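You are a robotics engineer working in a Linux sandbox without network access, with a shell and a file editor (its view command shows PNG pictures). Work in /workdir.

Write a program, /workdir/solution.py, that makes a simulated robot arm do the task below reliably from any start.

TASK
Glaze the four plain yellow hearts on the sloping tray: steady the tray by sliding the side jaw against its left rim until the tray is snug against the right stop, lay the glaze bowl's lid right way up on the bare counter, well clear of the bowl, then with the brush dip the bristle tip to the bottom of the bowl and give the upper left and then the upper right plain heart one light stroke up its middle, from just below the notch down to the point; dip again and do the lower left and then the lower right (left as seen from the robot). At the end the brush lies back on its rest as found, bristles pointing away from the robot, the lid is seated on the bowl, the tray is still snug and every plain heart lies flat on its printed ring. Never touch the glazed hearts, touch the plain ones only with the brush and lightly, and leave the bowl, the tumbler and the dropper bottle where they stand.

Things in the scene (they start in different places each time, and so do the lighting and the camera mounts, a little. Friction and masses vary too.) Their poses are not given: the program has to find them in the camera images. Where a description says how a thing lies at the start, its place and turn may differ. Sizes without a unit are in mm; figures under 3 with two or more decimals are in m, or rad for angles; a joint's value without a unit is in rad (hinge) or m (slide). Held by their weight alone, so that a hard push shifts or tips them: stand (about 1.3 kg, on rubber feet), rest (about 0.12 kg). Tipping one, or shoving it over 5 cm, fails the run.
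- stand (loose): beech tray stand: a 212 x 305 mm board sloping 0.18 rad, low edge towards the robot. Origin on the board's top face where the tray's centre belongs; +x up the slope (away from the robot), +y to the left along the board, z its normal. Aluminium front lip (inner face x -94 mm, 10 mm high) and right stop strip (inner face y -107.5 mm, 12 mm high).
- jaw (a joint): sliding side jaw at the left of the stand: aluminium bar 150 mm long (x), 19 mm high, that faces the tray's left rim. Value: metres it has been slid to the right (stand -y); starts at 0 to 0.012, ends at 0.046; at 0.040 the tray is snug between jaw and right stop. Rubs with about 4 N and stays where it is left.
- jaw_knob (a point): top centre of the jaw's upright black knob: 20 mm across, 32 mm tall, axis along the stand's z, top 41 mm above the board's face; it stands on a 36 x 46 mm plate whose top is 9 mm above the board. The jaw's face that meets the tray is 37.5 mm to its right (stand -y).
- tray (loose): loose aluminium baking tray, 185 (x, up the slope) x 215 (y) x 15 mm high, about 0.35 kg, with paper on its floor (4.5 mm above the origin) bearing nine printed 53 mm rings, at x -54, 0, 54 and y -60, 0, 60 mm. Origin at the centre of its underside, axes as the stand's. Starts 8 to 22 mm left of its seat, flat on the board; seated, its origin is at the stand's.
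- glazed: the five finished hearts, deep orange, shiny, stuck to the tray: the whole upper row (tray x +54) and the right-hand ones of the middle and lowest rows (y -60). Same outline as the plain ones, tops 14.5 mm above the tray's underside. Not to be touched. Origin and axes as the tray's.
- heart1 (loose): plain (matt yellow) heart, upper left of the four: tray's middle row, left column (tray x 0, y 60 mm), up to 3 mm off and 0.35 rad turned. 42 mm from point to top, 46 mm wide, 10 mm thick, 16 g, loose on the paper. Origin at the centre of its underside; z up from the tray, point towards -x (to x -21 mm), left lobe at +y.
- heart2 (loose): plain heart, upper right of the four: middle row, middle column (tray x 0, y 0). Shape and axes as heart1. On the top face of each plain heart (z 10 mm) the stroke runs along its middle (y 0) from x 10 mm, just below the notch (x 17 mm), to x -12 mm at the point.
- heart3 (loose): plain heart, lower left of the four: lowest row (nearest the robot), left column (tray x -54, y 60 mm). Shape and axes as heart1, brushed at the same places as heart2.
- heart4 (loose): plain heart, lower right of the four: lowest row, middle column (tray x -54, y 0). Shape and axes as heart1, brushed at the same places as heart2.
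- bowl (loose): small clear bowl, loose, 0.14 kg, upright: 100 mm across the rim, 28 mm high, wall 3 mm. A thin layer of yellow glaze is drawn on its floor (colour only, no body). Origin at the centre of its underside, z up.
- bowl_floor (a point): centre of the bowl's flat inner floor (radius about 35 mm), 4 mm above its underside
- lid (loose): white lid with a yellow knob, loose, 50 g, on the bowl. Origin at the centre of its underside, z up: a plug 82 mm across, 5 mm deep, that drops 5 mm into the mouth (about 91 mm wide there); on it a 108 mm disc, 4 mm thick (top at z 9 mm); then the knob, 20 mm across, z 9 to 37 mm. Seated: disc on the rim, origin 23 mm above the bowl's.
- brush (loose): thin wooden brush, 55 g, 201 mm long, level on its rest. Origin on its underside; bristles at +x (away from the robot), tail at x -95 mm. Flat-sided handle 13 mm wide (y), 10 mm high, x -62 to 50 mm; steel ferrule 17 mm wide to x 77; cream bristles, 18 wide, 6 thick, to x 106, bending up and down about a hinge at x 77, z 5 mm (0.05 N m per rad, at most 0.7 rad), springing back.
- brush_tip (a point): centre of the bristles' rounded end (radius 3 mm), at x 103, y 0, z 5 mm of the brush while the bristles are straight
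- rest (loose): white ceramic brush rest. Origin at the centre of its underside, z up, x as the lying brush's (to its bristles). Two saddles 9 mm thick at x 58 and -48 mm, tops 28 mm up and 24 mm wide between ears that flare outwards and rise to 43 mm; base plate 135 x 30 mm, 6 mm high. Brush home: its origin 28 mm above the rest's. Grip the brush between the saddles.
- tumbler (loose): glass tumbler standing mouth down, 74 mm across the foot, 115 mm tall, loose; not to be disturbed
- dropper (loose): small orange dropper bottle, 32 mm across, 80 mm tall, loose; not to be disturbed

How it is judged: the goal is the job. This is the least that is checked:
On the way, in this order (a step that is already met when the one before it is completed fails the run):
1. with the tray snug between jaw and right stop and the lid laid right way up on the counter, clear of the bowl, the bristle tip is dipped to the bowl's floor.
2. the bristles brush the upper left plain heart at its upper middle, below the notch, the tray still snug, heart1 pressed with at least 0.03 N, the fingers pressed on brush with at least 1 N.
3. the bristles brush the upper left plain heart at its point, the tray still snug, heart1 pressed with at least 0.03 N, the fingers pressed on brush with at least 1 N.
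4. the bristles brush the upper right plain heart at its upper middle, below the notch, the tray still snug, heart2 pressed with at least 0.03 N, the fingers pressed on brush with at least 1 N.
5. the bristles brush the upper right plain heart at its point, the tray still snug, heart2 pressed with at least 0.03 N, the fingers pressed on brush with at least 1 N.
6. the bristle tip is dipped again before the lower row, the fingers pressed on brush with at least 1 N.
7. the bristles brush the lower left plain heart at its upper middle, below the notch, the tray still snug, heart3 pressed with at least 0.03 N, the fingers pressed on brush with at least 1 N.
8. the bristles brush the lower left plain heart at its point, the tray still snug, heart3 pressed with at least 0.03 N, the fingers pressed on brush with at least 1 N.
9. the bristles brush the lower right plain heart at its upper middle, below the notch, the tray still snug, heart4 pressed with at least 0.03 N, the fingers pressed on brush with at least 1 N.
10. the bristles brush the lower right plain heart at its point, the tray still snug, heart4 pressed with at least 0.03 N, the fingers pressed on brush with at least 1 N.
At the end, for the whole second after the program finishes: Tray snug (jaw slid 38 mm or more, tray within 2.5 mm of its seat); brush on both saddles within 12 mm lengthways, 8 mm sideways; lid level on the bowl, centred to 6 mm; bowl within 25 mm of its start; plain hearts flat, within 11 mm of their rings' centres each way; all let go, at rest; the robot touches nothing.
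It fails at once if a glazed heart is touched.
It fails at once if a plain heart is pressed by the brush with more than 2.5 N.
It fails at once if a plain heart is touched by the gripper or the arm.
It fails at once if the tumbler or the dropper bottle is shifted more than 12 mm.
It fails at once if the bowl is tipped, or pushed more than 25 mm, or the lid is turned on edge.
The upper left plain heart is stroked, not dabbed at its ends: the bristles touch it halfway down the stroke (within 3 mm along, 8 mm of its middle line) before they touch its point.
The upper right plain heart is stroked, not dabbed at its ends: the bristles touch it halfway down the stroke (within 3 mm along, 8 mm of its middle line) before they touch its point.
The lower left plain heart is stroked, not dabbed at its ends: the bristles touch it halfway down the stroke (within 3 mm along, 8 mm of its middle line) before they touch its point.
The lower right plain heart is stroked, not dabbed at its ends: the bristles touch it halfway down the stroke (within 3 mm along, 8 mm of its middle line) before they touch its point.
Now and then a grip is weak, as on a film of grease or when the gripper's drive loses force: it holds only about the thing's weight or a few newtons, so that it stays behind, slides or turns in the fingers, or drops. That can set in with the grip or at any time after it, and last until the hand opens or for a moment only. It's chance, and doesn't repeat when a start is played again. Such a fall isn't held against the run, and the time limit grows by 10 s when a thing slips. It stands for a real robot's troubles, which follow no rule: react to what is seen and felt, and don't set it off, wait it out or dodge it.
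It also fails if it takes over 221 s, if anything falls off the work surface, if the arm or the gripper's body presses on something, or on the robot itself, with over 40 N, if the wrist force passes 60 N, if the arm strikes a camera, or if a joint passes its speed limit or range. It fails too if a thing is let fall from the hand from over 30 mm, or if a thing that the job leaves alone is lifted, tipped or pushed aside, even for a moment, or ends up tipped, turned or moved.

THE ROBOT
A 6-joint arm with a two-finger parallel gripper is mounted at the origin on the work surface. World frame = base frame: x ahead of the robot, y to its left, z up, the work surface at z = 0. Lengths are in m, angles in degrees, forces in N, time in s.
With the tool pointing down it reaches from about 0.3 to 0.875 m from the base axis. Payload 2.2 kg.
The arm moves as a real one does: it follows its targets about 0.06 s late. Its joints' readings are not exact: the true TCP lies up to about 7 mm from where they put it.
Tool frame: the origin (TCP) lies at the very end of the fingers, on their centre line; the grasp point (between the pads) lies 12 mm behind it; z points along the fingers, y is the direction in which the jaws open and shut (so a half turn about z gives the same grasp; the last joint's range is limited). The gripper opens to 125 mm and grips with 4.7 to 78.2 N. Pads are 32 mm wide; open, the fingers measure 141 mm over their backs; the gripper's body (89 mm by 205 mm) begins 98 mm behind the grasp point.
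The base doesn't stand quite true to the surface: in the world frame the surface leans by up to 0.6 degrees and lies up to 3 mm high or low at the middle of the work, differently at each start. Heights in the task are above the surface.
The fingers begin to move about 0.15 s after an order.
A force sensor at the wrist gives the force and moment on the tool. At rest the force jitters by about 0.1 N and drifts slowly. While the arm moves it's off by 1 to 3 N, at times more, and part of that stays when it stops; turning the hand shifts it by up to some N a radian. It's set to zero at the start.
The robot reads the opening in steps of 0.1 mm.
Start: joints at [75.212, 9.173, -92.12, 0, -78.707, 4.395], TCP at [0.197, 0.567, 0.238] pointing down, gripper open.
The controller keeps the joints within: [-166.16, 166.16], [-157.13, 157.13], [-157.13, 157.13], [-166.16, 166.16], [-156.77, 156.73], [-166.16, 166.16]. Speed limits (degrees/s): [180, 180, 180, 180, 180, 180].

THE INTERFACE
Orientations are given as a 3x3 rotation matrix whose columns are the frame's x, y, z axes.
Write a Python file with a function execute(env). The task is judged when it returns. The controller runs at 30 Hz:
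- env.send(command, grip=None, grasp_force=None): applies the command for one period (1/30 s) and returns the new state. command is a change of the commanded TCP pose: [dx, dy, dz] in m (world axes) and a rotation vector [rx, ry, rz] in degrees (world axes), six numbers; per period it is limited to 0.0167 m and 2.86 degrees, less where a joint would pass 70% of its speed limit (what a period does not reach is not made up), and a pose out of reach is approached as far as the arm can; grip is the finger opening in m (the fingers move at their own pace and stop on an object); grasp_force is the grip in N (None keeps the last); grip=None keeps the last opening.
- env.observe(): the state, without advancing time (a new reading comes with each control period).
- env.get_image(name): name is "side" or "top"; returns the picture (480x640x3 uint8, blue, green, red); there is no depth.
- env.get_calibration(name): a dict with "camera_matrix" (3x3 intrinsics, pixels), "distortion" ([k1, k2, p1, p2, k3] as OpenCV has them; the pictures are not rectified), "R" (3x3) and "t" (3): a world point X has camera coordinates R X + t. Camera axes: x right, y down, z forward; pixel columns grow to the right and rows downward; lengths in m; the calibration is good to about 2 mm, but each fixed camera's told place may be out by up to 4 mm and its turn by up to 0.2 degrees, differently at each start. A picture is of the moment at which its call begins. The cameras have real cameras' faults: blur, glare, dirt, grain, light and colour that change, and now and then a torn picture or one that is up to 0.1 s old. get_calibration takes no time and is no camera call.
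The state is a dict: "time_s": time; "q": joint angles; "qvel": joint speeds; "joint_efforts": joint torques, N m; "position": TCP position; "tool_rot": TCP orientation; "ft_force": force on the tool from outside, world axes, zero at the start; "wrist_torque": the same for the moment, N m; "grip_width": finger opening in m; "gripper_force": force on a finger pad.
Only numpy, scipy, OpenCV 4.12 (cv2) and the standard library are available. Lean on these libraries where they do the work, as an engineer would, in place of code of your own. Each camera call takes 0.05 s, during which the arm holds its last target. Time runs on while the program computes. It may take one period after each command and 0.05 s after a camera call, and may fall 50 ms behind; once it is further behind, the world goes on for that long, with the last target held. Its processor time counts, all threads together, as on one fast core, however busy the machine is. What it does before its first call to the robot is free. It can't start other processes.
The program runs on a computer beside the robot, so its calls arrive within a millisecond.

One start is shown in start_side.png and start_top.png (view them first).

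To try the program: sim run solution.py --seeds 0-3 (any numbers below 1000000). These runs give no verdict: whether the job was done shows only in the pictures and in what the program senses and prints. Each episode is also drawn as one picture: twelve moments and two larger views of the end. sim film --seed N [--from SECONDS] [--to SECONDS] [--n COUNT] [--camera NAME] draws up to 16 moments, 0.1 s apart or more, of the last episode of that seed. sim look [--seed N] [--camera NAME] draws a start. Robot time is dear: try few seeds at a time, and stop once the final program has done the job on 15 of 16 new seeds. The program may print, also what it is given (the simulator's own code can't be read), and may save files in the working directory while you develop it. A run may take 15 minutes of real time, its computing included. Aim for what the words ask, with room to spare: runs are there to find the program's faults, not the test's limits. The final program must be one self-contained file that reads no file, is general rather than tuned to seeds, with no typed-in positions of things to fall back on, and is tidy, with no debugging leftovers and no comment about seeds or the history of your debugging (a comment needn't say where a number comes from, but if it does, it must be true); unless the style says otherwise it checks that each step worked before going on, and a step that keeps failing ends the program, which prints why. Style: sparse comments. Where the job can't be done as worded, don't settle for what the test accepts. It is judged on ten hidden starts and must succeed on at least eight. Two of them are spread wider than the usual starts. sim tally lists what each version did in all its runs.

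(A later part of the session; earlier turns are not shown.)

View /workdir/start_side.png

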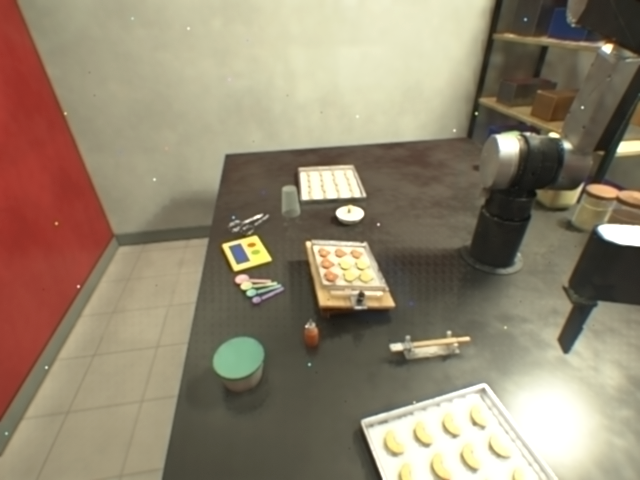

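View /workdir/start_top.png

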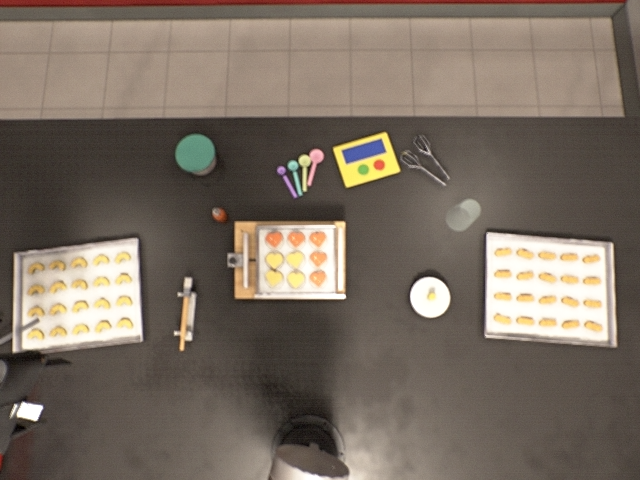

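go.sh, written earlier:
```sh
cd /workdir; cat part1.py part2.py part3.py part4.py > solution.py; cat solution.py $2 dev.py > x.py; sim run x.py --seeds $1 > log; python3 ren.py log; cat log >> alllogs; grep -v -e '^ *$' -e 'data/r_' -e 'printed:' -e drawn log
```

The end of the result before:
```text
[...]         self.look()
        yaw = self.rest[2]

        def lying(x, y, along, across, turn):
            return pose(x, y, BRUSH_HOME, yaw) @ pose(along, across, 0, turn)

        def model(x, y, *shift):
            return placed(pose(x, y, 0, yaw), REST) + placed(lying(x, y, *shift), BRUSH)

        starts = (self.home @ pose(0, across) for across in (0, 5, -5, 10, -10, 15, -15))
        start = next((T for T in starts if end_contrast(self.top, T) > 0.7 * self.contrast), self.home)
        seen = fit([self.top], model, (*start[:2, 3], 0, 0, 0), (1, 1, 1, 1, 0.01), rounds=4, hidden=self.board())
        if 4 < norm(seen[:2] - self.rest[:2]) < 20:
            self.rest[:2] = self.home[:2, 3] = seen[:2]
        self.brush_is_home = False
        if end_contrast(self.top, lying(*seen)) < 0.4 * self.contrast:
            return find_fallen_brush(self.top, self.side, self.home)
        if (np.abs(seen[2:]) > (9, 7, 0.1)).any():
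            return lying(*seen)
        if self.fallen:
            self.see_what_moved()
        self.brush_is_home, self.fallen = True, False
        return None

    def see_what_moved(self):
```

```bash
cd /workdir && python3 - <<'E'
from ed import sub
sub('part4.py',('self.first_gap = self.stand[3]','self.gap_allowed = np.clip(self.stand[3] - 4, 3, 7)'),
('(np.clip(self.first_gap - 4, 3, 7) if stopped else 3)','(self.gap_allowed if stopped else 3)'),
('            self.bearing = 34.0\n','            self.bearing, self.gap_allowed = 34.0, 7\n'))
E
bash go.sh 115-118; md5sum solution.py; bash go.sh 119-122
```

```text
seed 115: ran (150.62 s, 3.8 s of it while the program computed)
  peaks (forces smoothed over 0.04 s; joint_speed as a share of its limit): {'wrist_N': 25.37, 'joint_speed': 0.62}
    0.0 stand [677.01  45.     0.12  18.44  -1.11] lid [ 601.14 -196.8 ] rest [382.52 228.66  -0.17] place [ 435. -198.]
    19.9 stopped True
    28.0 stand [676.17  43.92   0.12   2.5   37.84] off [ 2.06 -5.23  6.27] hearts [-1.07 -2.41 -0.04 -1.94 -0.01  0.07  1.58  1.73 -0.21 -0.39  1.93  0.3 ]
    47.6 lid [ 435.47 -196.78] bowl [ 601.14 -196.8 ] off [ 2.85 -2.82  4.86] True
    view [-185.   80.  111.]
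    55.7 picked [3.42 2.64 5.87] [ 0.4 12. ]
    67.4 bend 4.9 surface err -3.7 58.6:[ 2.3 -1.8  0.3]
    77.2 bend 5.5 surface err -1.9 70.6:[ 2.5 -1.8  0.3]
          drag 0.030 Fn 0.57
    86.1 bend 6.8 surface err -2.4 
          drag 0.029 Fn 0.69
    99.1 bend 5.6 surface err -4.0 90.9:[ 2.4 -2.1  0.1]
    108.1 bend 6.6 surface err -2.7 102.3:[ 2.3 -2.  -0. ]
          drag 0.041 Fn 0.61
    116.7 bend 6.8 surface err -2.0 
          drag 0.041 Fn 0.56
    127.3 laid True True
    130.0 seen [ 0.72 -0.49 -1.32  0.78 -0.02] contrast 1.00
    130.0 returned 121.6:[ 2.5 -1.7  0.2]
    130.0 lid [ 435.45 -196.77] bowl [ 600.67 -196.45] off [ 2.85 -2.82  4.86] True
    146.9 lid [ 600.79 -196.58] bowl [ 600.67 -196.52] off [ 2.85 -2.82  4.86] True
    end hearts moved [ 0.23  0.05  0.01  0.11 -0.36 -0.   -3.74 -0.59  0.05 -1.64  0.41 -0.04] stand [-1.09 -1.04 -0.    0.79 -0.98] rest [ 0.09  0.05 -0.01]
    done
    q3 min -144 q6 -13 88
seed 116: ran (146.67 s, 3.09 s of it while the program computed)
  peaks (forces smoothed over 0.04 s; joint_speed as a share of its limit): {'wrist_N': 25.97, 'joint_speed': 0.37}
    0.0 stand [567.86 -34.95   0.18  11.49   8.51] lid [ 514.32 -344.51] rest [412.04 235.95   0.13] place [ 348. -345.]
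    18.3 stopped True
    26.7 stand [567.62 -34.72   0.18  -0.41  40.13] off [ 0.96 -0.71  0.86] hearts [-0.36 -2.58  0.29  2.29 -3.25  0.26  0.87 -1.1   0.19  0.98 -2.82 -0.34]
    46.8 lid [ 348.86 -343.61] bowl [ 514.32 -344.51] off [-0.94 -3.54  2.22] True
    view [-185.   60.  111.]
    55.2 picked [0.2  4.97 2.22] [ 0.4 12. ]
    65.7 bend 5.6 surface err -0.7 57.9:[-2.1 -2.7  0.5]
    74.6 bend 6.5 surface err 0.3 69.0:[-2.2 -2.2  0.4]
          drag 0.019 Fn 0.61
    82.9 bend 5.8 surface err -0.1 
          drag 0.025 Fn 0.49
    96.1 bend 5.3 surface err -0.1 87.7:[-2.1 -2.2  0.2]
    105.0 bend 6.3 surface err 0.3 99.4:[-2.6 -2.3  0.3]
          drag 0.021 Fn 0.68
    113.2 bend 6.3 surface err 0.1 
          drag 0.019 Fn 0.56
    123.5 laid True True
    126.4 seen [ 0.32  0.27 -1.5  -0.13 -0.02] contrast 1.00
    126.4 returned 117.7:[-2.3 -2.   0.2]
    126.4 lid [ 348.86 -343.61] bowl [ 514.05 -344.16] off [-0.94 -3.54  2.22] True
    143.7 lid [ 513.75 -344.26] bowl [ 514.04 -344.15] off [-0.94 -3.54  2.22] True
    end hearts moved [ 0.08 -0.15  0.02  0.09 -0.13  0.03  0.16  0.06  0.01  0.06 -0.02 -0.01] stand [-0.06  0.07 -0.   -0.12  0.07] rest [-0.37  0.1  -0.02]
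    done
    q3 min -144 q6 -23 61
seed 117: ran (147.82 s, 2.67 s of it while the program computed)
  peaks (forces smoothed over 0.04 s; joint_speed as a share of its limit): {'wrist_N': 25.39, 'joint_speed': 0.41}
    0.0 stand [500.93 -44.28  -0.06  21.52   5.06] lid [ 422.85 -290.68] rest [565.97 213.17   0.21] place [ 255. -291.]
    18.4 stopped True
    26.0 stand [500.7  -44.36  -0.06   3.66  38.29] off [ 2.94 -0.81  1.26] hearts [-0.24  1.57 -0.34  1.11  2.64  0.13 -2.06 -0.26  0.26 -3.11  0.93 -0.29]
    46.5 lid [ 256.13 -289.62] bowl [ 422.85 -290.68] off [ 2.05 -2.11  4.29] True
    view [-185.   80.  111.]
    56.0 picked [2.17 2.8  2.37] [ 0.4 12. ]
    66.7 bend 4.9 surface err -2.1 58.9:[ 3.2 -0.2  0.6]
    76.4 bend 6.6 surface err -1.7 70.5:[ 2.3 -0.6 -0.1]
          drag 0.027 Fn 0.63
    84.8 bend 6.8 surface err -1.5 
          drag 0.004 Fn 0.56
    97.5 bend 5.7 surface err -2.2 89.6:[3.  0.1 0.5]
    106.5 bend 6.6 surface err -0.7 100.9:[2.8 0.1 0.4]
          drag 0.010 Fn 0.49
    115.2 bend 6.6 surface err -2.6 
          drag -0.002 Fn 0.60
    126.0 laid True True
    129.0 seen [-0.8   0.19  3.21 -0.49 -0.01] contrast 1.01
    129.0 returned 119.9:[ 2.8 -0.2 -0.1]
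    129.0 lid [ 256.12 -289.62] bowl [ 422.42 -291.24] off [ 2.05 -2.11  4.29] True
    145.1 lid [ 423.19 -291.29] bowl [ 422.42 -291.22] off [ 2.05 -2.11  4.29] True
    end hearts moved [-0.17  0.1  -0.01  0.15  0.05 -0.01  0.09 -0.09 -0.    0.54 -0.12  0.  ] stand [-0.06 -0.01  0.    0.06 -0.05] rest [-0.1   0.07 -0.01]
    done
    q3 min -135 q6 -24 35
seed 118: ran (152.64 s, 2.89 s of it while the program computed)
  peaks (forces smoothed over 0.04 s; joint_speed as a share of its limit): {'wrist_N': 24.49, 'joint_speed': 0.37}
    0.0 stand [632.18 -69.98  -0.12  16.95   7.92] lid [ 549.27 -380.24] rest [556.  268.7   0.3] place [ 384. -381.]
    19.7 stopped True
    27.8 stand [631.9  -69.85  -0.12  -0.36  41.18] off [ 1.76 -2.38  3.78] hearts [ 2.22 -4.1   0.02 -0.87 -1.14  0.01  0.52 -0.09  0.36  2.53 -0.87  0.05]
    48.5 lid [ 384.22 -379.69] bowl [ 549.27 -380.24] off [ 0.28 -4.52  6.7 ] True
    view [-185.   80.  111.]
    57.9 picked [0.77 0.84 4.53] [ 0.4 12. ]
    69.2 bend 5.0 surface err -0.6 60.7:[-3.7 -2.6  0. ]
    79.0 bend 5.4 surface err 0.4 72.6:[-3.7 -2.3 -0.2]
          drag 0.021 Fn 0.69
    87.6 bend 6.4 surface err -1.6 
          drag 0.019 Fn 0.64
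    100.9 bend 4.9 surface err -0.9 92.3:[-3.4 -2.5 -0.1]
    110.5 bend 6.9 surface err -1.4 104.2:[-3.5 -2.6 -0.1]
          drag 0.017 Fn 0.48
    118.8 bend 6.9 surface err -1.7 
          drag 0.019 Fn 0.51
    129.6 laid True True
    132.3 seen [ 1.28  0.4  -1.73  0.12 -0.01] contrast 1.00
    132.3 returned 123.5:[-3.3 -2.4 -0.1]
    132.3 lid [ 384.21 -379.69] bowl [ 549.32 -380.72] off [ 0.28 -4.52  6.7 ] True
    149.9 lid [ 549.81 -378.86] bowl [ 549.32 -380.72] off [ 0.28 -4.52  6.7 ] True
    end hearts moved [ 0.02  0.03 -0.03  0.03 -0.04  0.01 -0.06 -0.23  0.01  0.2   0.03  0.  ] stand [-0.    0.01 -0.   -0.03 -0.02] rest [ 0.48  0.2  -0.01]
    done
    q3 min -131 q6 -21 31
4 run
754e37c6f5735528c5f97c2c42514f6d  solution.py
seed 119: ran (174.42 s, 3.16 s of it while the program computed)
  peaks (forces smoothed over 0.04 s; joint_speed as a share of its limit): {'wrist_N': 25.41, 'joint_speed': 0.39}
    0.0 stand [470.7  -74.1   -0.14  18.32   7.09] lid [ 645.05 -184.77] rest [571.05 217.79   0.31] place [ 480. -309.]
    18.5 stopped True
    26.2 stand [470.34 -74.43  -0.15   2.97  37.52] off [1.76 0.14 3.75] hearts [ 2.68 -2.47 -0.29  0.62  0.64 -0.25 -2.62 -2.65  0.02 -3.22  1.88  0.36]
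    47.1 lid [ 480.53 -308.74] bowl [ 645.05 -184.77] off [2.16 1.56 5.31] True
    view [-160.34  -60.    111.  ]
    56.7 picked [0.96 2.65 5.12] [ 0.4 12. ]
    67.5 bend 6.0 surface err -1.7 59.9:[-3.  -1.7  0.8]
    76.5 bend 6.5 surface err -4.4 70.1:[-3.2 -1.1  0.4]
          drag 0.115 Fn 0.78
    84.7 bend 6.3 surface err 2.9 
    85.3 s, stroking heart 2: the bristles did not meet the heart where they should
    92.1 bend 6.5 surface err 2.4 86.7:[-3.2 -1.9  0.5]
          drag 0.006 Fn 0.06
    95.3 s, stroking heart 2: the bristles were not felt on the heart
    96.8 s, stroking heart 2: the brush needs a new grip
    103.2 laid True True
    103.6 picked [0.96 2.65 5.12] [ 0.4 12. ]
    112.2 bend 6.3 surface err 2.9 96.8:[-3.3 -2.1  0.6] 106.9:[-3.4 -2.5  0.7]
          drag -0.016 Fn 0.08
    124.5 bend 6.0 surface err -1.2 116.9:[-3.1 -2.8  0.8]
    132.6 bend 6.8 surface err 2.3 127.0:[-2.8 -1.8  0.6]
          drag 0.027 Fn 0.61
    140.3 bend 6.8 surface err 3.4 
          drag 0.032 Fn 0.39
    152.1 laid True True
    155.0 seen [ 0.14 -0.29  1.41  0.6  -0.01] contrast 1.01
    155.0 returned 144.8:[-2.9 -2.2  0.6]
    155.0 lid [ 480.53 -308.74] bowl [ 646.59 -185.43] off [2.16 1.56 5.31] True
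    171.3 lid [ 648.34 -185.46] bowl [ 646.59 -185.41] off [2.16 1.56 5.31] False
    end hearts moved [ 1.84  1.71  0.02  0.09 -1.21  0.09  2.09  5.91 -0.14  6.64  1.05 -0.43] stand [-9.5   0.07 -0.05 -1.28 -2.08] rest [ 0.48 -0.08 -0.  ]
    done
    q3 min -136 q6 -13 38
seed 120: ran (142.82 s, 3.8 s of it while the program computed)
  peaks (forces smoothed over 0.04 s; joint_speed as a share of its limit): {'wrist_N': 25.14, 'joint_speed': 0.44}
    0.0 stand [566.09  33.13   0.07  18.25   6.34] lid [ 432.36 -180.57] rest [432.16 266.79  -0.09] place [ 270. -210.]
    20.1 stopped True
    27.6 stand [565.69  32.72   0.06   3.16  39.33] off [  2.84 -10.06   7.64] hearts [ 0.58 -3.44 -0.14 -2.29  0.4   0.02 -2.5  -3.07 -0.27 -2.01  0.23  0.26]
    46.9 lid [ 269.16 -209.73] bowl [ 432.36 -180.57] off [ 3.46 -8.57  4.87] True
    view [-185.  100.  111.]
    55.5 picked [ 3.24 -5.42  8.34] [ 0.4 12. ]
    65.2 bend 5.6 surface err 2.8 58.0:[-2.6  1.3  1.6]
    73.8 bend 6.5 surface err 2.9 68.4:[-2.   1.3  1.7]
          drag 0.028 Fn 0.57
    81.4 bend 6.7 surface err 3.1 
          drag 0.024 Fn 0.64
    93.9 bend 4.9 surface err 1.4 86.6:[-2.8  1.2  1.6]
    102.5 bend 6.7 surface err 4.0 97.1:[-2.4  1.5  1.6]
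          drag 0.020 Fn 0.54
    110.2 bend 6.7 surface err 3.6 
          drag 0.029 Fn 0.61
    120.8 laid True True
    123.4 seen [ 1.04  0.09 -2.57 -0.24 -0.01] contrast 1.00
    123.4 returned 115.0:[-2.8  1.1  1.4]
    123.4 lid [ 269.16 -209.72] bowl [ 431.31 -180.84] off [ 3.46 -8.57  4.87] True
    140.1 lid [ 433.86 -181.99] bowl [ 431.37 -180.87] off [ 3.46 -8.57  4.87] True
    end hearts moved [ 0.03  0.03 -0.   -0.03 -0.07  0.01  0.14  0.05 -0.01  0.09 -0.19  0.01] stand [-0.03  0.01  0.   -0.03  0.03] rest [ 0.47  0.05 -0.01]
    done
    q3 min -142 q6 -9 82
seed 121: ran (146.25 s, 3.2 s of it while the program computed)
  peaks (forces smoothed over 0.04 s; joint_speed as a share of its limit): {'wrist_N': 25.09, 'joint_speed': 0.45}
    0.0 stand [484.48 -34.5    0.03  15.34   6.96] lid [ 604.17 -385.43] rest [403.41 402.48   0.31] place [ 438. -384.]
    18.8 stopped True
    26.6 stand [484.64 -34.93   0.03   2.03  39.46] off [ 0.81 -7.64  2.59] hearts [-3.83  1.24  0.3  -1.77  1.74  0.15 -2.08  0.69  0.1  -2.04  1.7   0.02]
    47.1 lid [ 438.49 -383.23] bowl [ 604.17 -385.43] off [ -1.39 -11.09   5.33] True
    view [-174.64   60.    111.  ]
    55.4 picked [-0.71 -2.93  3.14] [ 0.4 12. ]
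    66.5 bend 5.8 surface err -0.0 58.4:[-3.5 -1.2  0.4]
    75.6 bend 6.7 surface err 1.2 70.2:[-2.7 -0.3  0. ]
          drag 0.019 Fn 0.45
    83.3 bend 6.7 surface err 2.4 
          drag 0.007 Fn 0.24
    95.9 bend 5.8 surface err 1.1 87.9:[-3.8 -1.   0.3]
    104.9 bend 6.9 surface err 0.3 99.5:[-3.5 -0.6  0.1]
          drag 0.030 Fn 0.58
    112.8 bend 6.9 surface err 1.7 
          drag 0.018 Fn 0.47
    123.6 laid True True
    125.9 seen [ 0.62  1.19 -2.62 -1.32 -0.02] contrast 0.97
    125.9 returned 117.4:[-3.9  0.3 -0.4]
    125.9 lid [ 438.48 -383.24] bowl [ 604.25 -385.49] off [ -1.39 -11.09   5.33] True
    143.6 lid [ 605.06 -385.43] bowl [ 604.29 -385.5 ] off [ -1.39 -11.09   5.33] True
    end hearts moved [-0.16  0.21  0.   -0.13 -0.13  0.02 -0.15 -0.01 -0.    0.06  0.1  -0.01] stand [-0.01  0.01  0.   -0.03 -0.01] rest [-0.15 -0.19 -0.02]
    done
    q3 min -134 q6 -22 65
seed 122: ran (146.77 s, 3.88 s of it while the program computed)
  peaks (forces smoothed over 0.04 s; joint_speed as a share of its limit): {'wrist_N': 24.59, 'joint_speed': 0.48}
    0.0 stand [570.17  36.6   -0.12  17.63   2.6 ] lid [ 621.72 -297.55] rest [389.05 347.35  -0.12] place [ 456. -297.]
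    20.6 stopped True
    28.5 stand [569.57  36.11  -0.12  -0.33  40.79] off [-0.37 -4.06  4.91] hearts [ 2.29 -3.11  0.1  -2.41  1.79 -0.17  0.87 -2.56  0.07  0.69 -1.02 -0.13]
    48.6 lid [ 456.62 -296.29] bowl [ 621.72 -297.55] off [-1.56 -6.56  3.52] True
    view [-185.   60.  111.]
    57.2 picked [0.26 1.22 6.63] [ 0.4 12. ]
    68.1 bend 5.6 surface err -0.4 60.0:[ 2.  -0.1 -0.2]
    76.9 bend 6.5 surface err 2.2 71.5:[ 1.6 -0.  -0.4]
          drag 0.025 Fn 0.57
    84.6 bend 6.5 surface err 2.2 
          drag 0.031 Fn 0.46
    97.1 bend 5.8 surface err -0.2 89.1:[ 1.9 -0.3 -0. ]
    105.8 bend 6.5 surface err 1.7 100.5:[ 1.6 -0.1 -0.4]
          drag 0.025 Fn 0.50
    113.5 bend 6.5 surface err 2.0 
          drag 0.024 Fn 0.51
    123.9 laid True True
    126.6 seen [ 0.07  0.3   1.07 -0.19 -0.02] contrast 1.00
    126.6 returned 118.0:[ 1.5  0.7 -0.7]
    126.6 lid [ 456.62 -296.28] bowl [ 621.44 -297.37] off [-1.56 -6.56  3.52] True
    143.7 lid [ 621.72 -297.53] bowl [ 621.45 -297.39] off [-1.56 -6.56  3.52] True
    end hearts moved [-0.06 -0.05  0.01 -0.07 -0.04  0.01 -0.1  -0.09  0.02 -0.    0.06 -0.01] stand [-0.03 -0.28 -0.    0.3  -0.3 ] rest [ 0.4   0.05 -0.02]
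    done
    q3 min -131 q6 -10 93
4 run
```

```bash
cd /workdir && export OMP_NUM_THREADS=1 OPENBLAS_NUM_THREADS=1; cat > t24.py <<'E'
from t1 import *
A=[]
for i in sys.argv[1:]:
    st=None;r=[]
    for s,top,side in load(i):
        if s['tag']=='look':
            st=find_stand(top) if st is None else fit_stand(top,(*st[:3],0,40));print(i,round(s['t']),st)
            r.append(overlay(top,placed(stand_pose(*st[:3]),BOARD),(520,-40,30),240,170,2.4))
    A.append(np.hstack([r[0],r[2],r[-1]]))
cv2.imwrite('pics/b.png',np.vstack(A))
E
python3 t24.py 119 115; python3 pl.py 27 175 119 115
```

View /workdir/pics/b.png

View /workdir/pics/a.png

```text
119 0 [470.72 -74.1   -0.14  18.31   7.09]
119 26 [470.37 -74.45  -0.15   2.98  37.53]
119 47 [460.55 -74.42  -0.2    2.13  35.36]
119 155 [448.24 -71.06  -0.27   3.06  37.24]
119 155 [446.7  -70.82  -0.28   3.12  37.6 ]
119 171 [446.54 -70.89  -0.28   3.2   37.55]
115 0 [677.04  45.12   0.12  18.3   -0.99]
115 28 [675.29  43.48   0.11   3.1   37.49]
115 48 [674.9   43.04   0.12   3.32  37.08]
115 130 [674.36  44.08   0.11   2.02  38.08]
115 130 [673.46  43.45   0.11   2.67  37.48]
115 147 [674.45  44.28   0.11   1.96  38.25]
[('look', 0.0), ('look', 26.2), ('look', 47.1), ('held', 59.9), ('held', 70.1), ('held', 86.7), ('held', 96.8), ('held', 106.9), ('held', 116.9), ('held', 127.0), ('held', 144.8), ('look', 155.0), ('look', 155.0), ('look', 171.3)]
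[('look', 0.0), ('look', 28.0), ('look', 47.6), ('held', 58.6), ('held', 70.6), ('held', 90.9), ('held', 102.3), ('held', 121.6), ('look', 130.0), ('look', 130.0), ('look', 146.9)]
```

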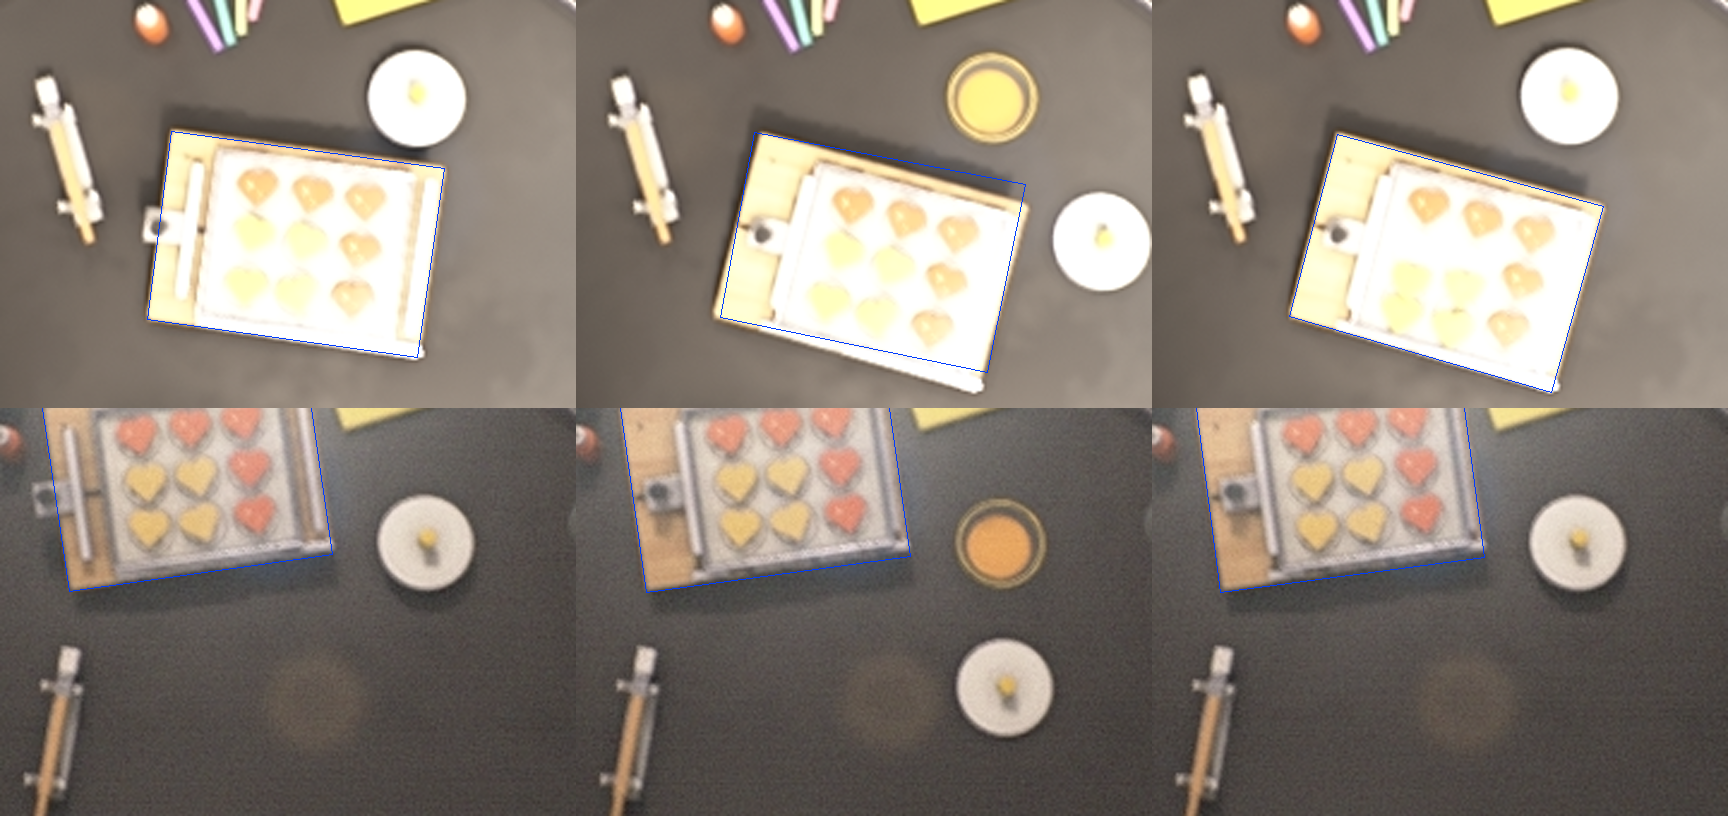

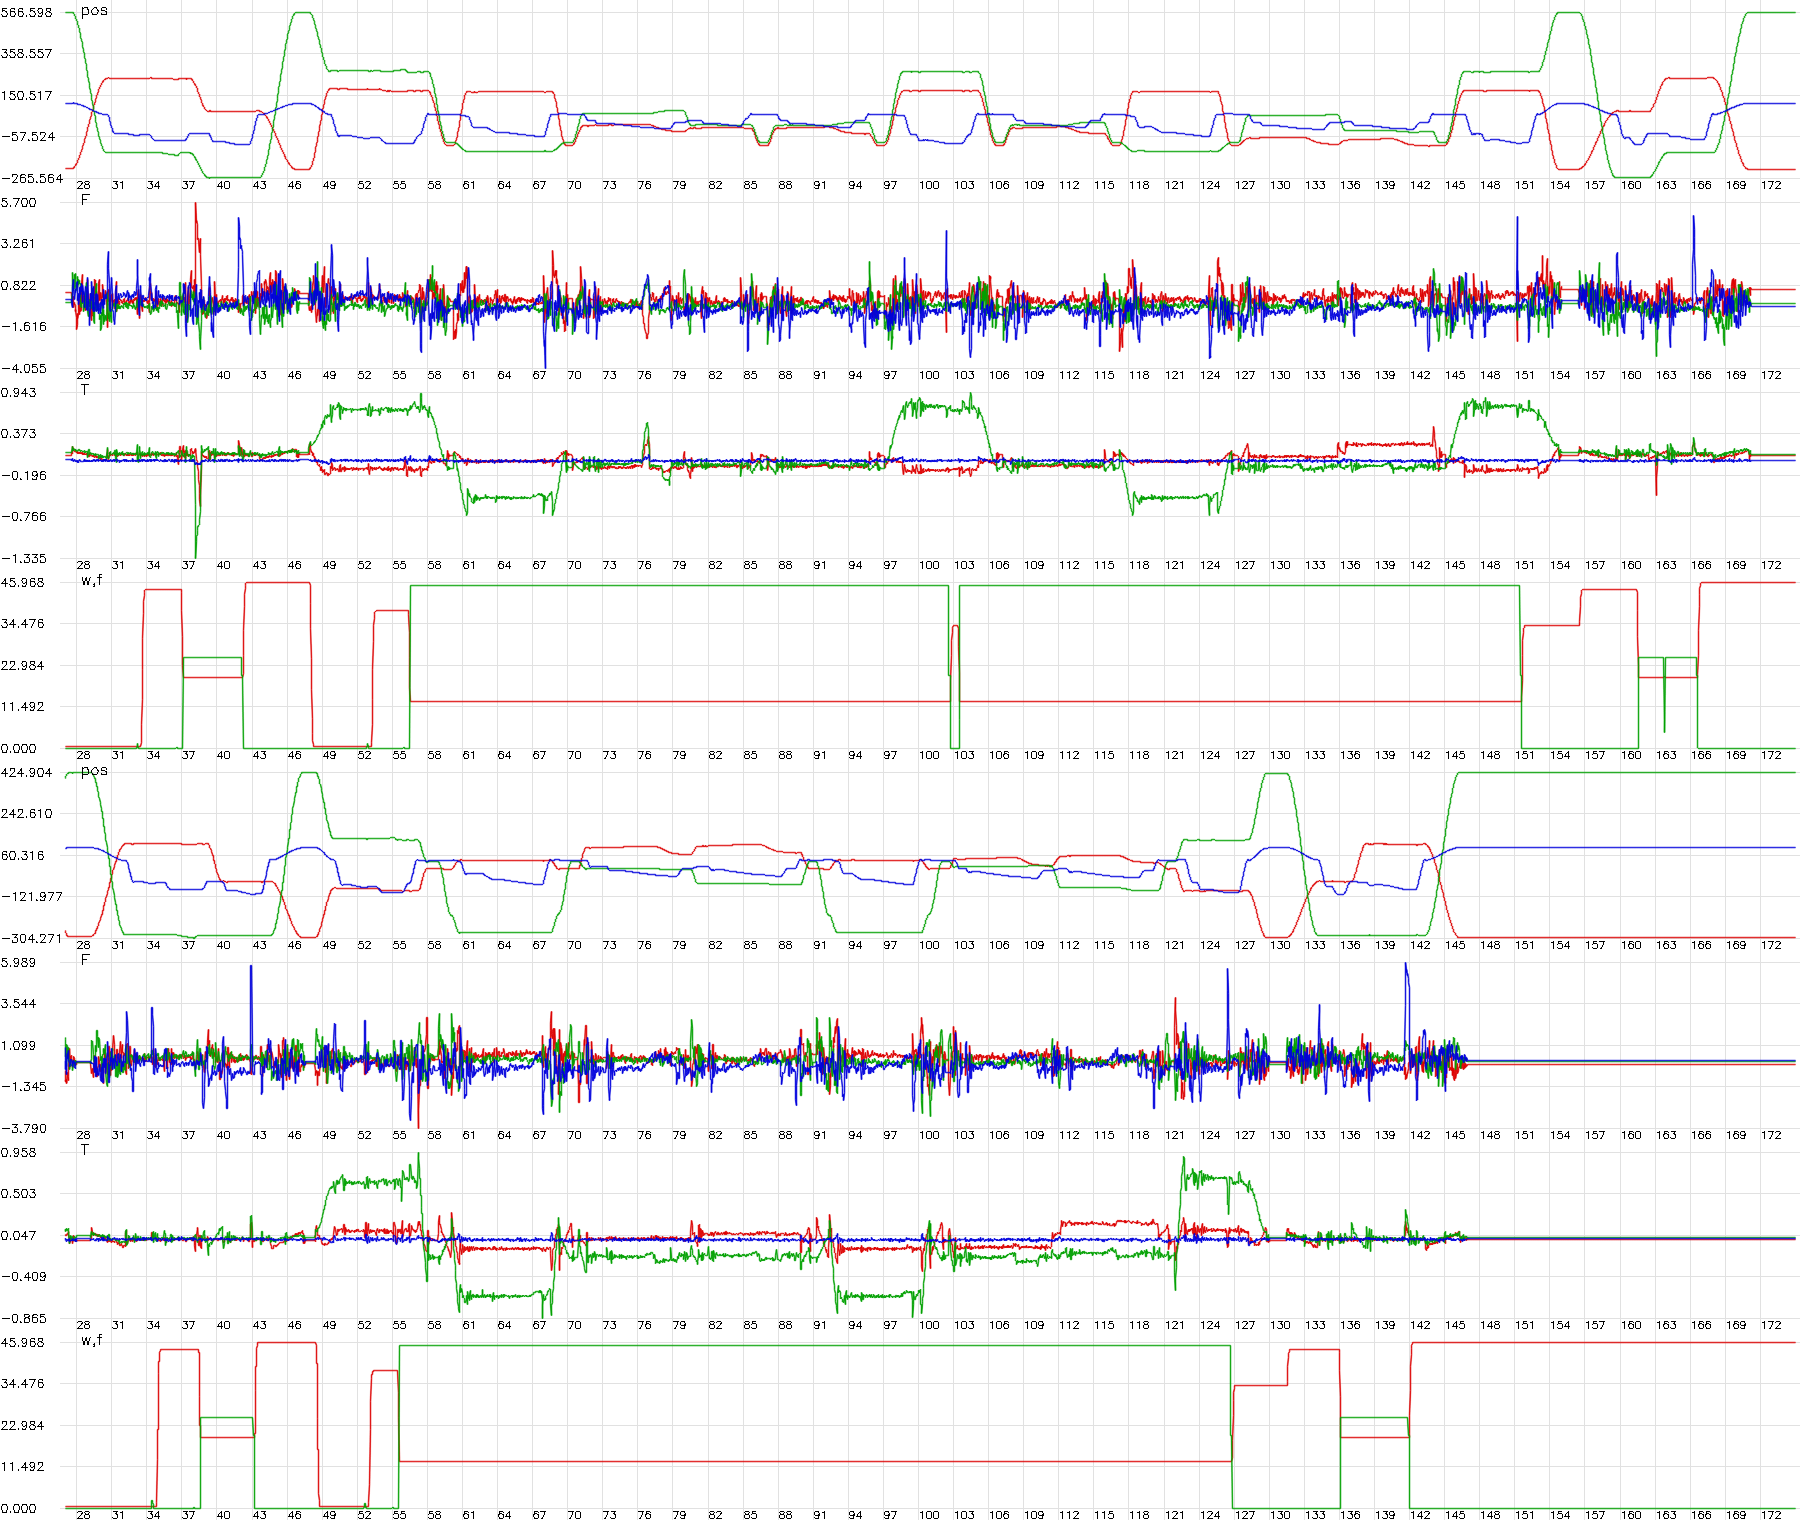

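```bash
cd /workdir && export OMP_NUM_THREADS=1 OPENBLAS_NUM_THREADS=1; cat > t25.py <<'E'
from t1 import *
tray=stand_pose(676.17,43.92,.12);H=None;A=[]
for s,top,side in load(115):
    if s['tag']=='look' and s['t']>1:
        H=fit_hearts(top,tray,RINGS);print(round(s['t']),(H-RINGS).ravel());A.append(overlay(top,placed(tray,tray_model(H)),apply(tray,(-20,20,0)),80,70,5))
T=[]
for i in range(36):
    c=Camera(Env(i),'top');c.shoot(8);T.append(overlay(c,[],(520,-130,0),330,200,.9))
im=np.vstack([np.hstack(T[k:k+6]) for k in range(0,36,6)]);a=np.hstack([A[0],A[1],A[2],A[-1]])
cv2.imwrite('pics/b.png',np.vstack([im,np.pad(a,((0,0),(0,im.shape[1]-a.shape[1]),(0,0)))]))
E
python3 t25.py; python3 pl.py 104 120 115
```

View /workdir/pics/b.png

View /workdir/pics/a.png

```text
28 [-1.37 -2.48 -0.03 -2.06 -0.17  0.08  1.27  1.44 -0.2  -0.47  1.63  0.3 ]
48 [-1.58 -2.72 -0.02 -1.95 -0.21  0.07  1.12  1.25 -0.21 -0.49  1.82  0.28]
130 [-1.18 -2.46 -0.02 -1.66 -0.37  0.08 -2.58  0.55 -0.14 -2.    2.    0.25]
130 [-1.19 -2.62 -0.01 -1.99 -0.4   0.08 -2.59  0.66 -0.13 -2.4   1.96  0.25]
147 [-1.15 -2.42 -0.02 -1.84 -0.5   0.07 -2.51  0.72 -0.14 -2.15  1.98  0.25]
[('look', 0.0), ('look', 28.0), ('look', 47.6), ('held', 58.6), ('held', 70.6), ('held', 90.9), ('held', 102.3), ('held', 121.6), ('look', 130.0), ('look', 130.0), ('look', 146.9)]
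```

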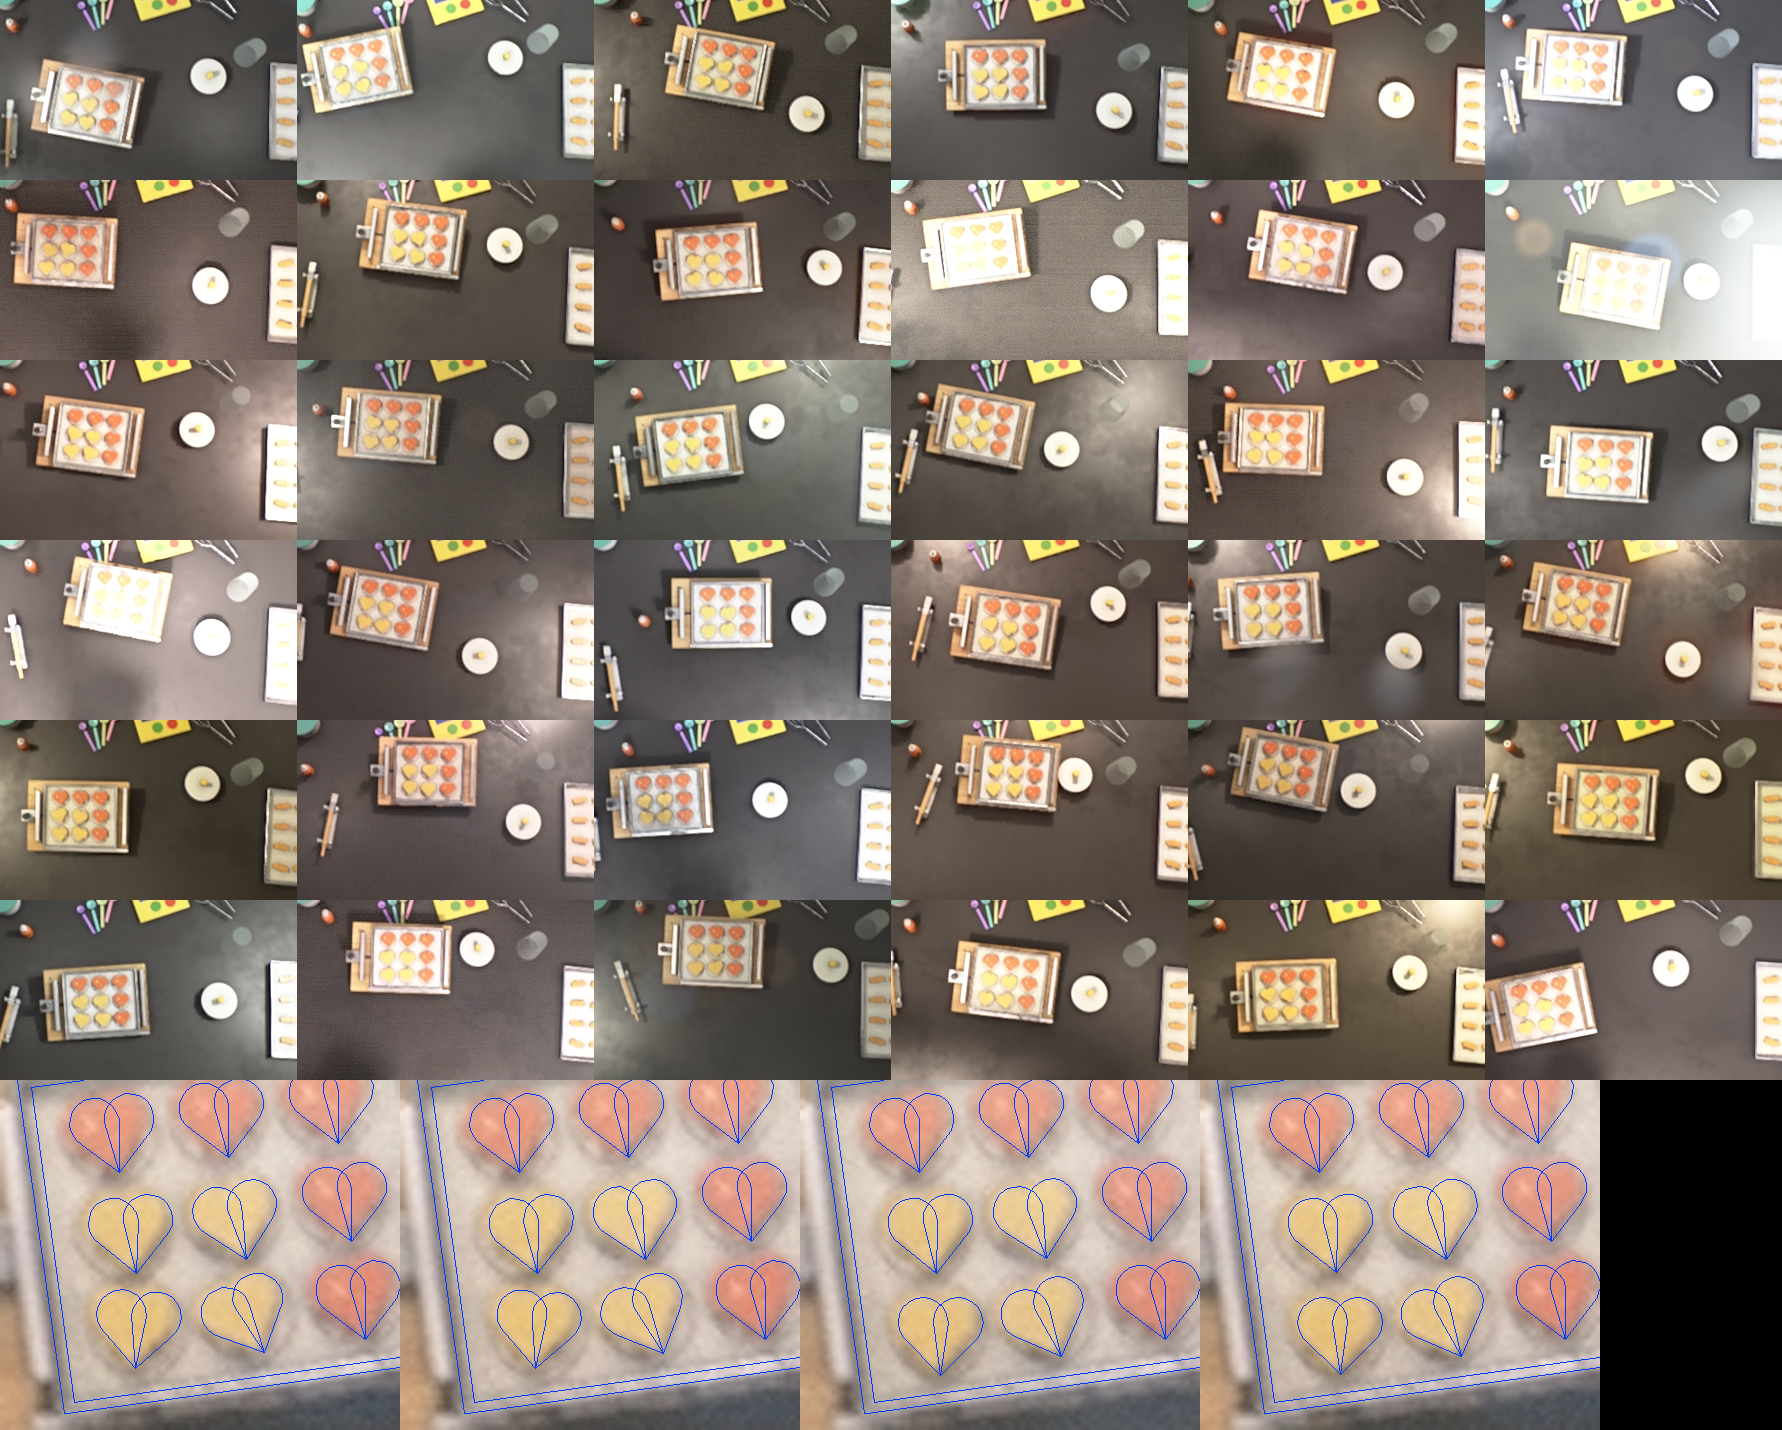

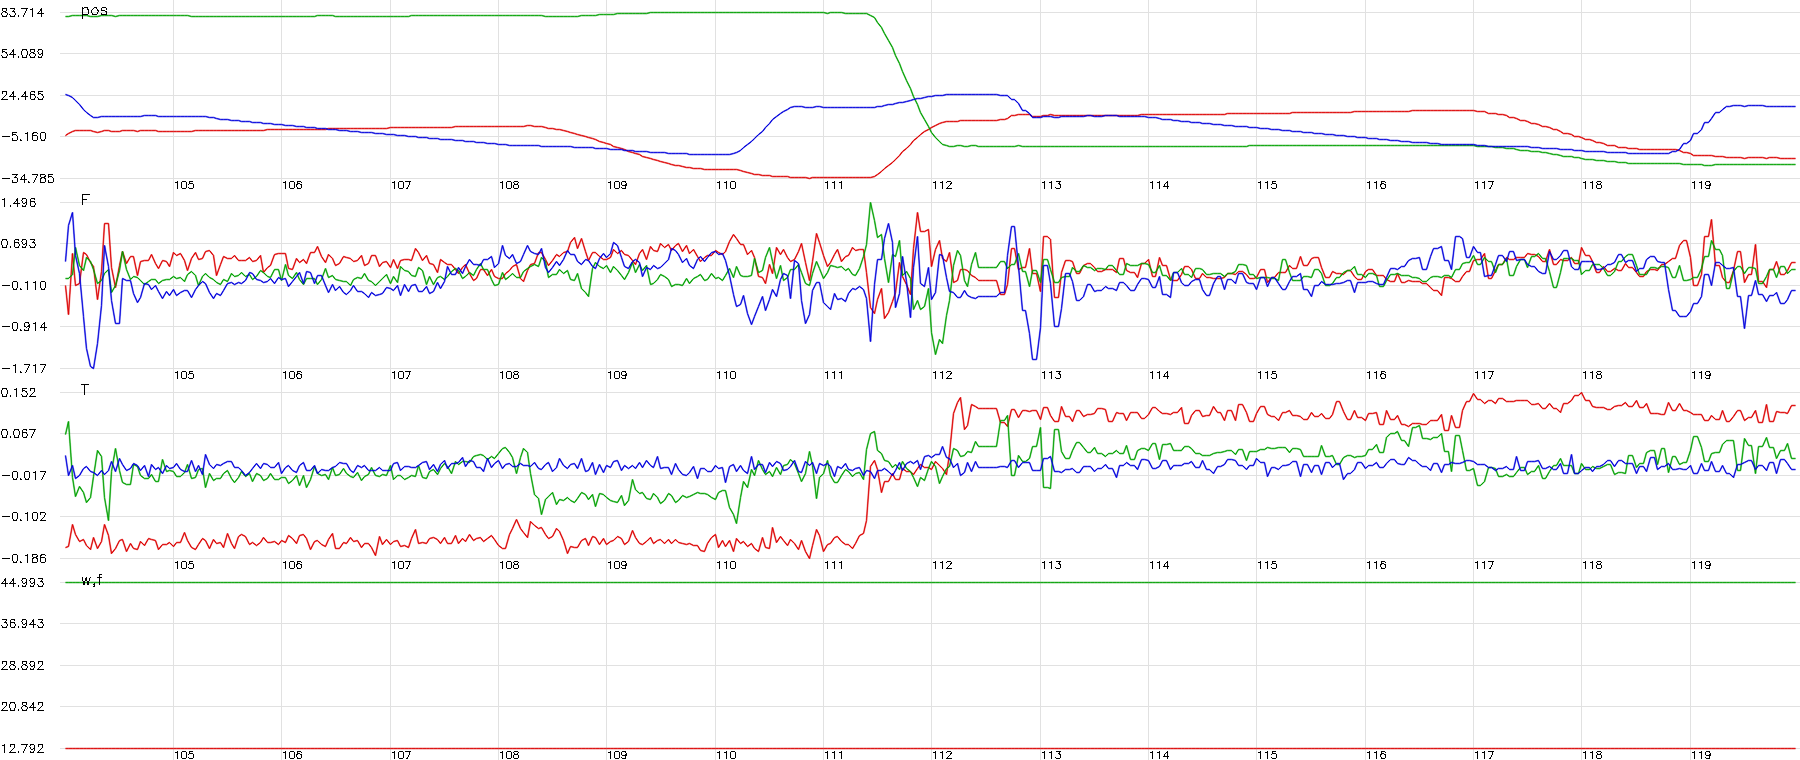

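```bash
cd /workdir && export OMP_NUM_THREADS=1 OPENBLAS_NUM_THREADS=1; cat > t26.py <<'E'
from t1 import *
def cams():
    for i in range(44):
        c,d=Camera(Env(i),'top'),Camera(Env(i),'side');c.shoot(8);d.shoot(5);yield i,c,d
    for i in range(100,123):
        s,c,d=next(load(i));yield i,c,d
D=[];T=[]
for i,top,side in cams():
    st=find_stand(top);S=pose(*st[:2],0,st[2]);G=apply(inv(S),np.dstack([Plan.GRID,0*Plan.GRID[...,0]]))
    gap=np.hypot(np.maximum(np.abs(G[...,0])-106,0),np.maximum(np.abs(G[...,1]-30)-153,0))
    p=Plan(top,45);b,g,r=cv2.split(cv2.blur(p.bgr,(5,5)));o=(r-g)/(r+30)
    sc,x,y=Plan.peak((o-cv2.blur(o,(25,25)))*(gap>12)*(Plan.GRID[...,1]>100)*(Plan.GRID[...,1]<500)*(Plan.GRID[...,0]>400)*(Plan.GRID[...,0]<760))
    l=apply(inv(S),(x,y,0))[:2];D.append((i,x,y,*l,st[0],st[1]))
D=np.array(D);print(D[np.argsort(np.hypot(D[:,3],D[:,4]-220))][:14]);print(D.min(0),D.max(0));print(np.sort(D[:,1]),np.sort(D[:,2]))
E
python3 t26.py
```

```text
[[ 13.   642.   264.    26.09 246.64 592.69  20.93]
 [ 15.   663.   237.    43.65 216.98 580.89  31.47]
 [ 20.   537.   168.   -29.11 258.38 569.08 -90.03]
 [ 28.   630.   270.   -54.67 255.97 637.2    8.36]
 [118.   696.   216.    30.52 291.41 632.18 -69.97]
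 [115.   726.   279.    77.58 226.01 677.04  45.12]
 [100.   684.   264.    63.94 270.04 572.85   9.72]
 [105.   681.   225.    53.46 296.48 628.86 -71.72]
 [ 19.   708.   222.    95.19 207.77 578.28  33.84]
 [ 23.   717.   276.    88.55 267.49 588.01  25.49]
 [ 10.   672.   240.    62.37 300.4  567.75 -48.55]
 [ 18.   705.   243.    46.98 310.77 605.54 -55.15]
 [122.   699.   243.   104.   220.   570.14  36.58]
 [113.   669.   240.   107.47 214.42 570.43  21.35]]
[   0.    432.    117.   -103.67  112.83  460.64 -101.75] [122.   759.   465.   225.18 460.89 677.04 127.92]
[432. 537. 552. 624. 630. 636. 636. 642. 642. 645. 645. 648. 651. 651. 663. 663. 666. 669. 669. 669. 672. 672. 672. 672. 675. 678. 681. 684. 684. 687. 687. 687. 690. 693. 693. 696. 696.
 696. 699. 699. 699. 702. 705. 705. 705. 708. 708. 708. 708. 714. 717. 717. 717. 720. 720. 720. 720. 723. 723. 726. 729. 729. 735. 741. 741. 744. 759.] [117. 168. 168. 180. 189. 204. 204. 210. 216. 219. 222. 225. 228. 228. 234. 237. 237. 240. 240. 243. 243. 243. 243. 243. 243. 243. 246. 246. 252. 252. 252. 255. 255. 255. 258. 264. 264.
 264. 264. 264. 267. 267. 270. 270. 276. 276. 279. 279. 279. 279. 279. 279. 282. 285. 285. 288. 294. 297. 300. 303. 303. 306. 306. 315. 330. 339. 465.]
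```

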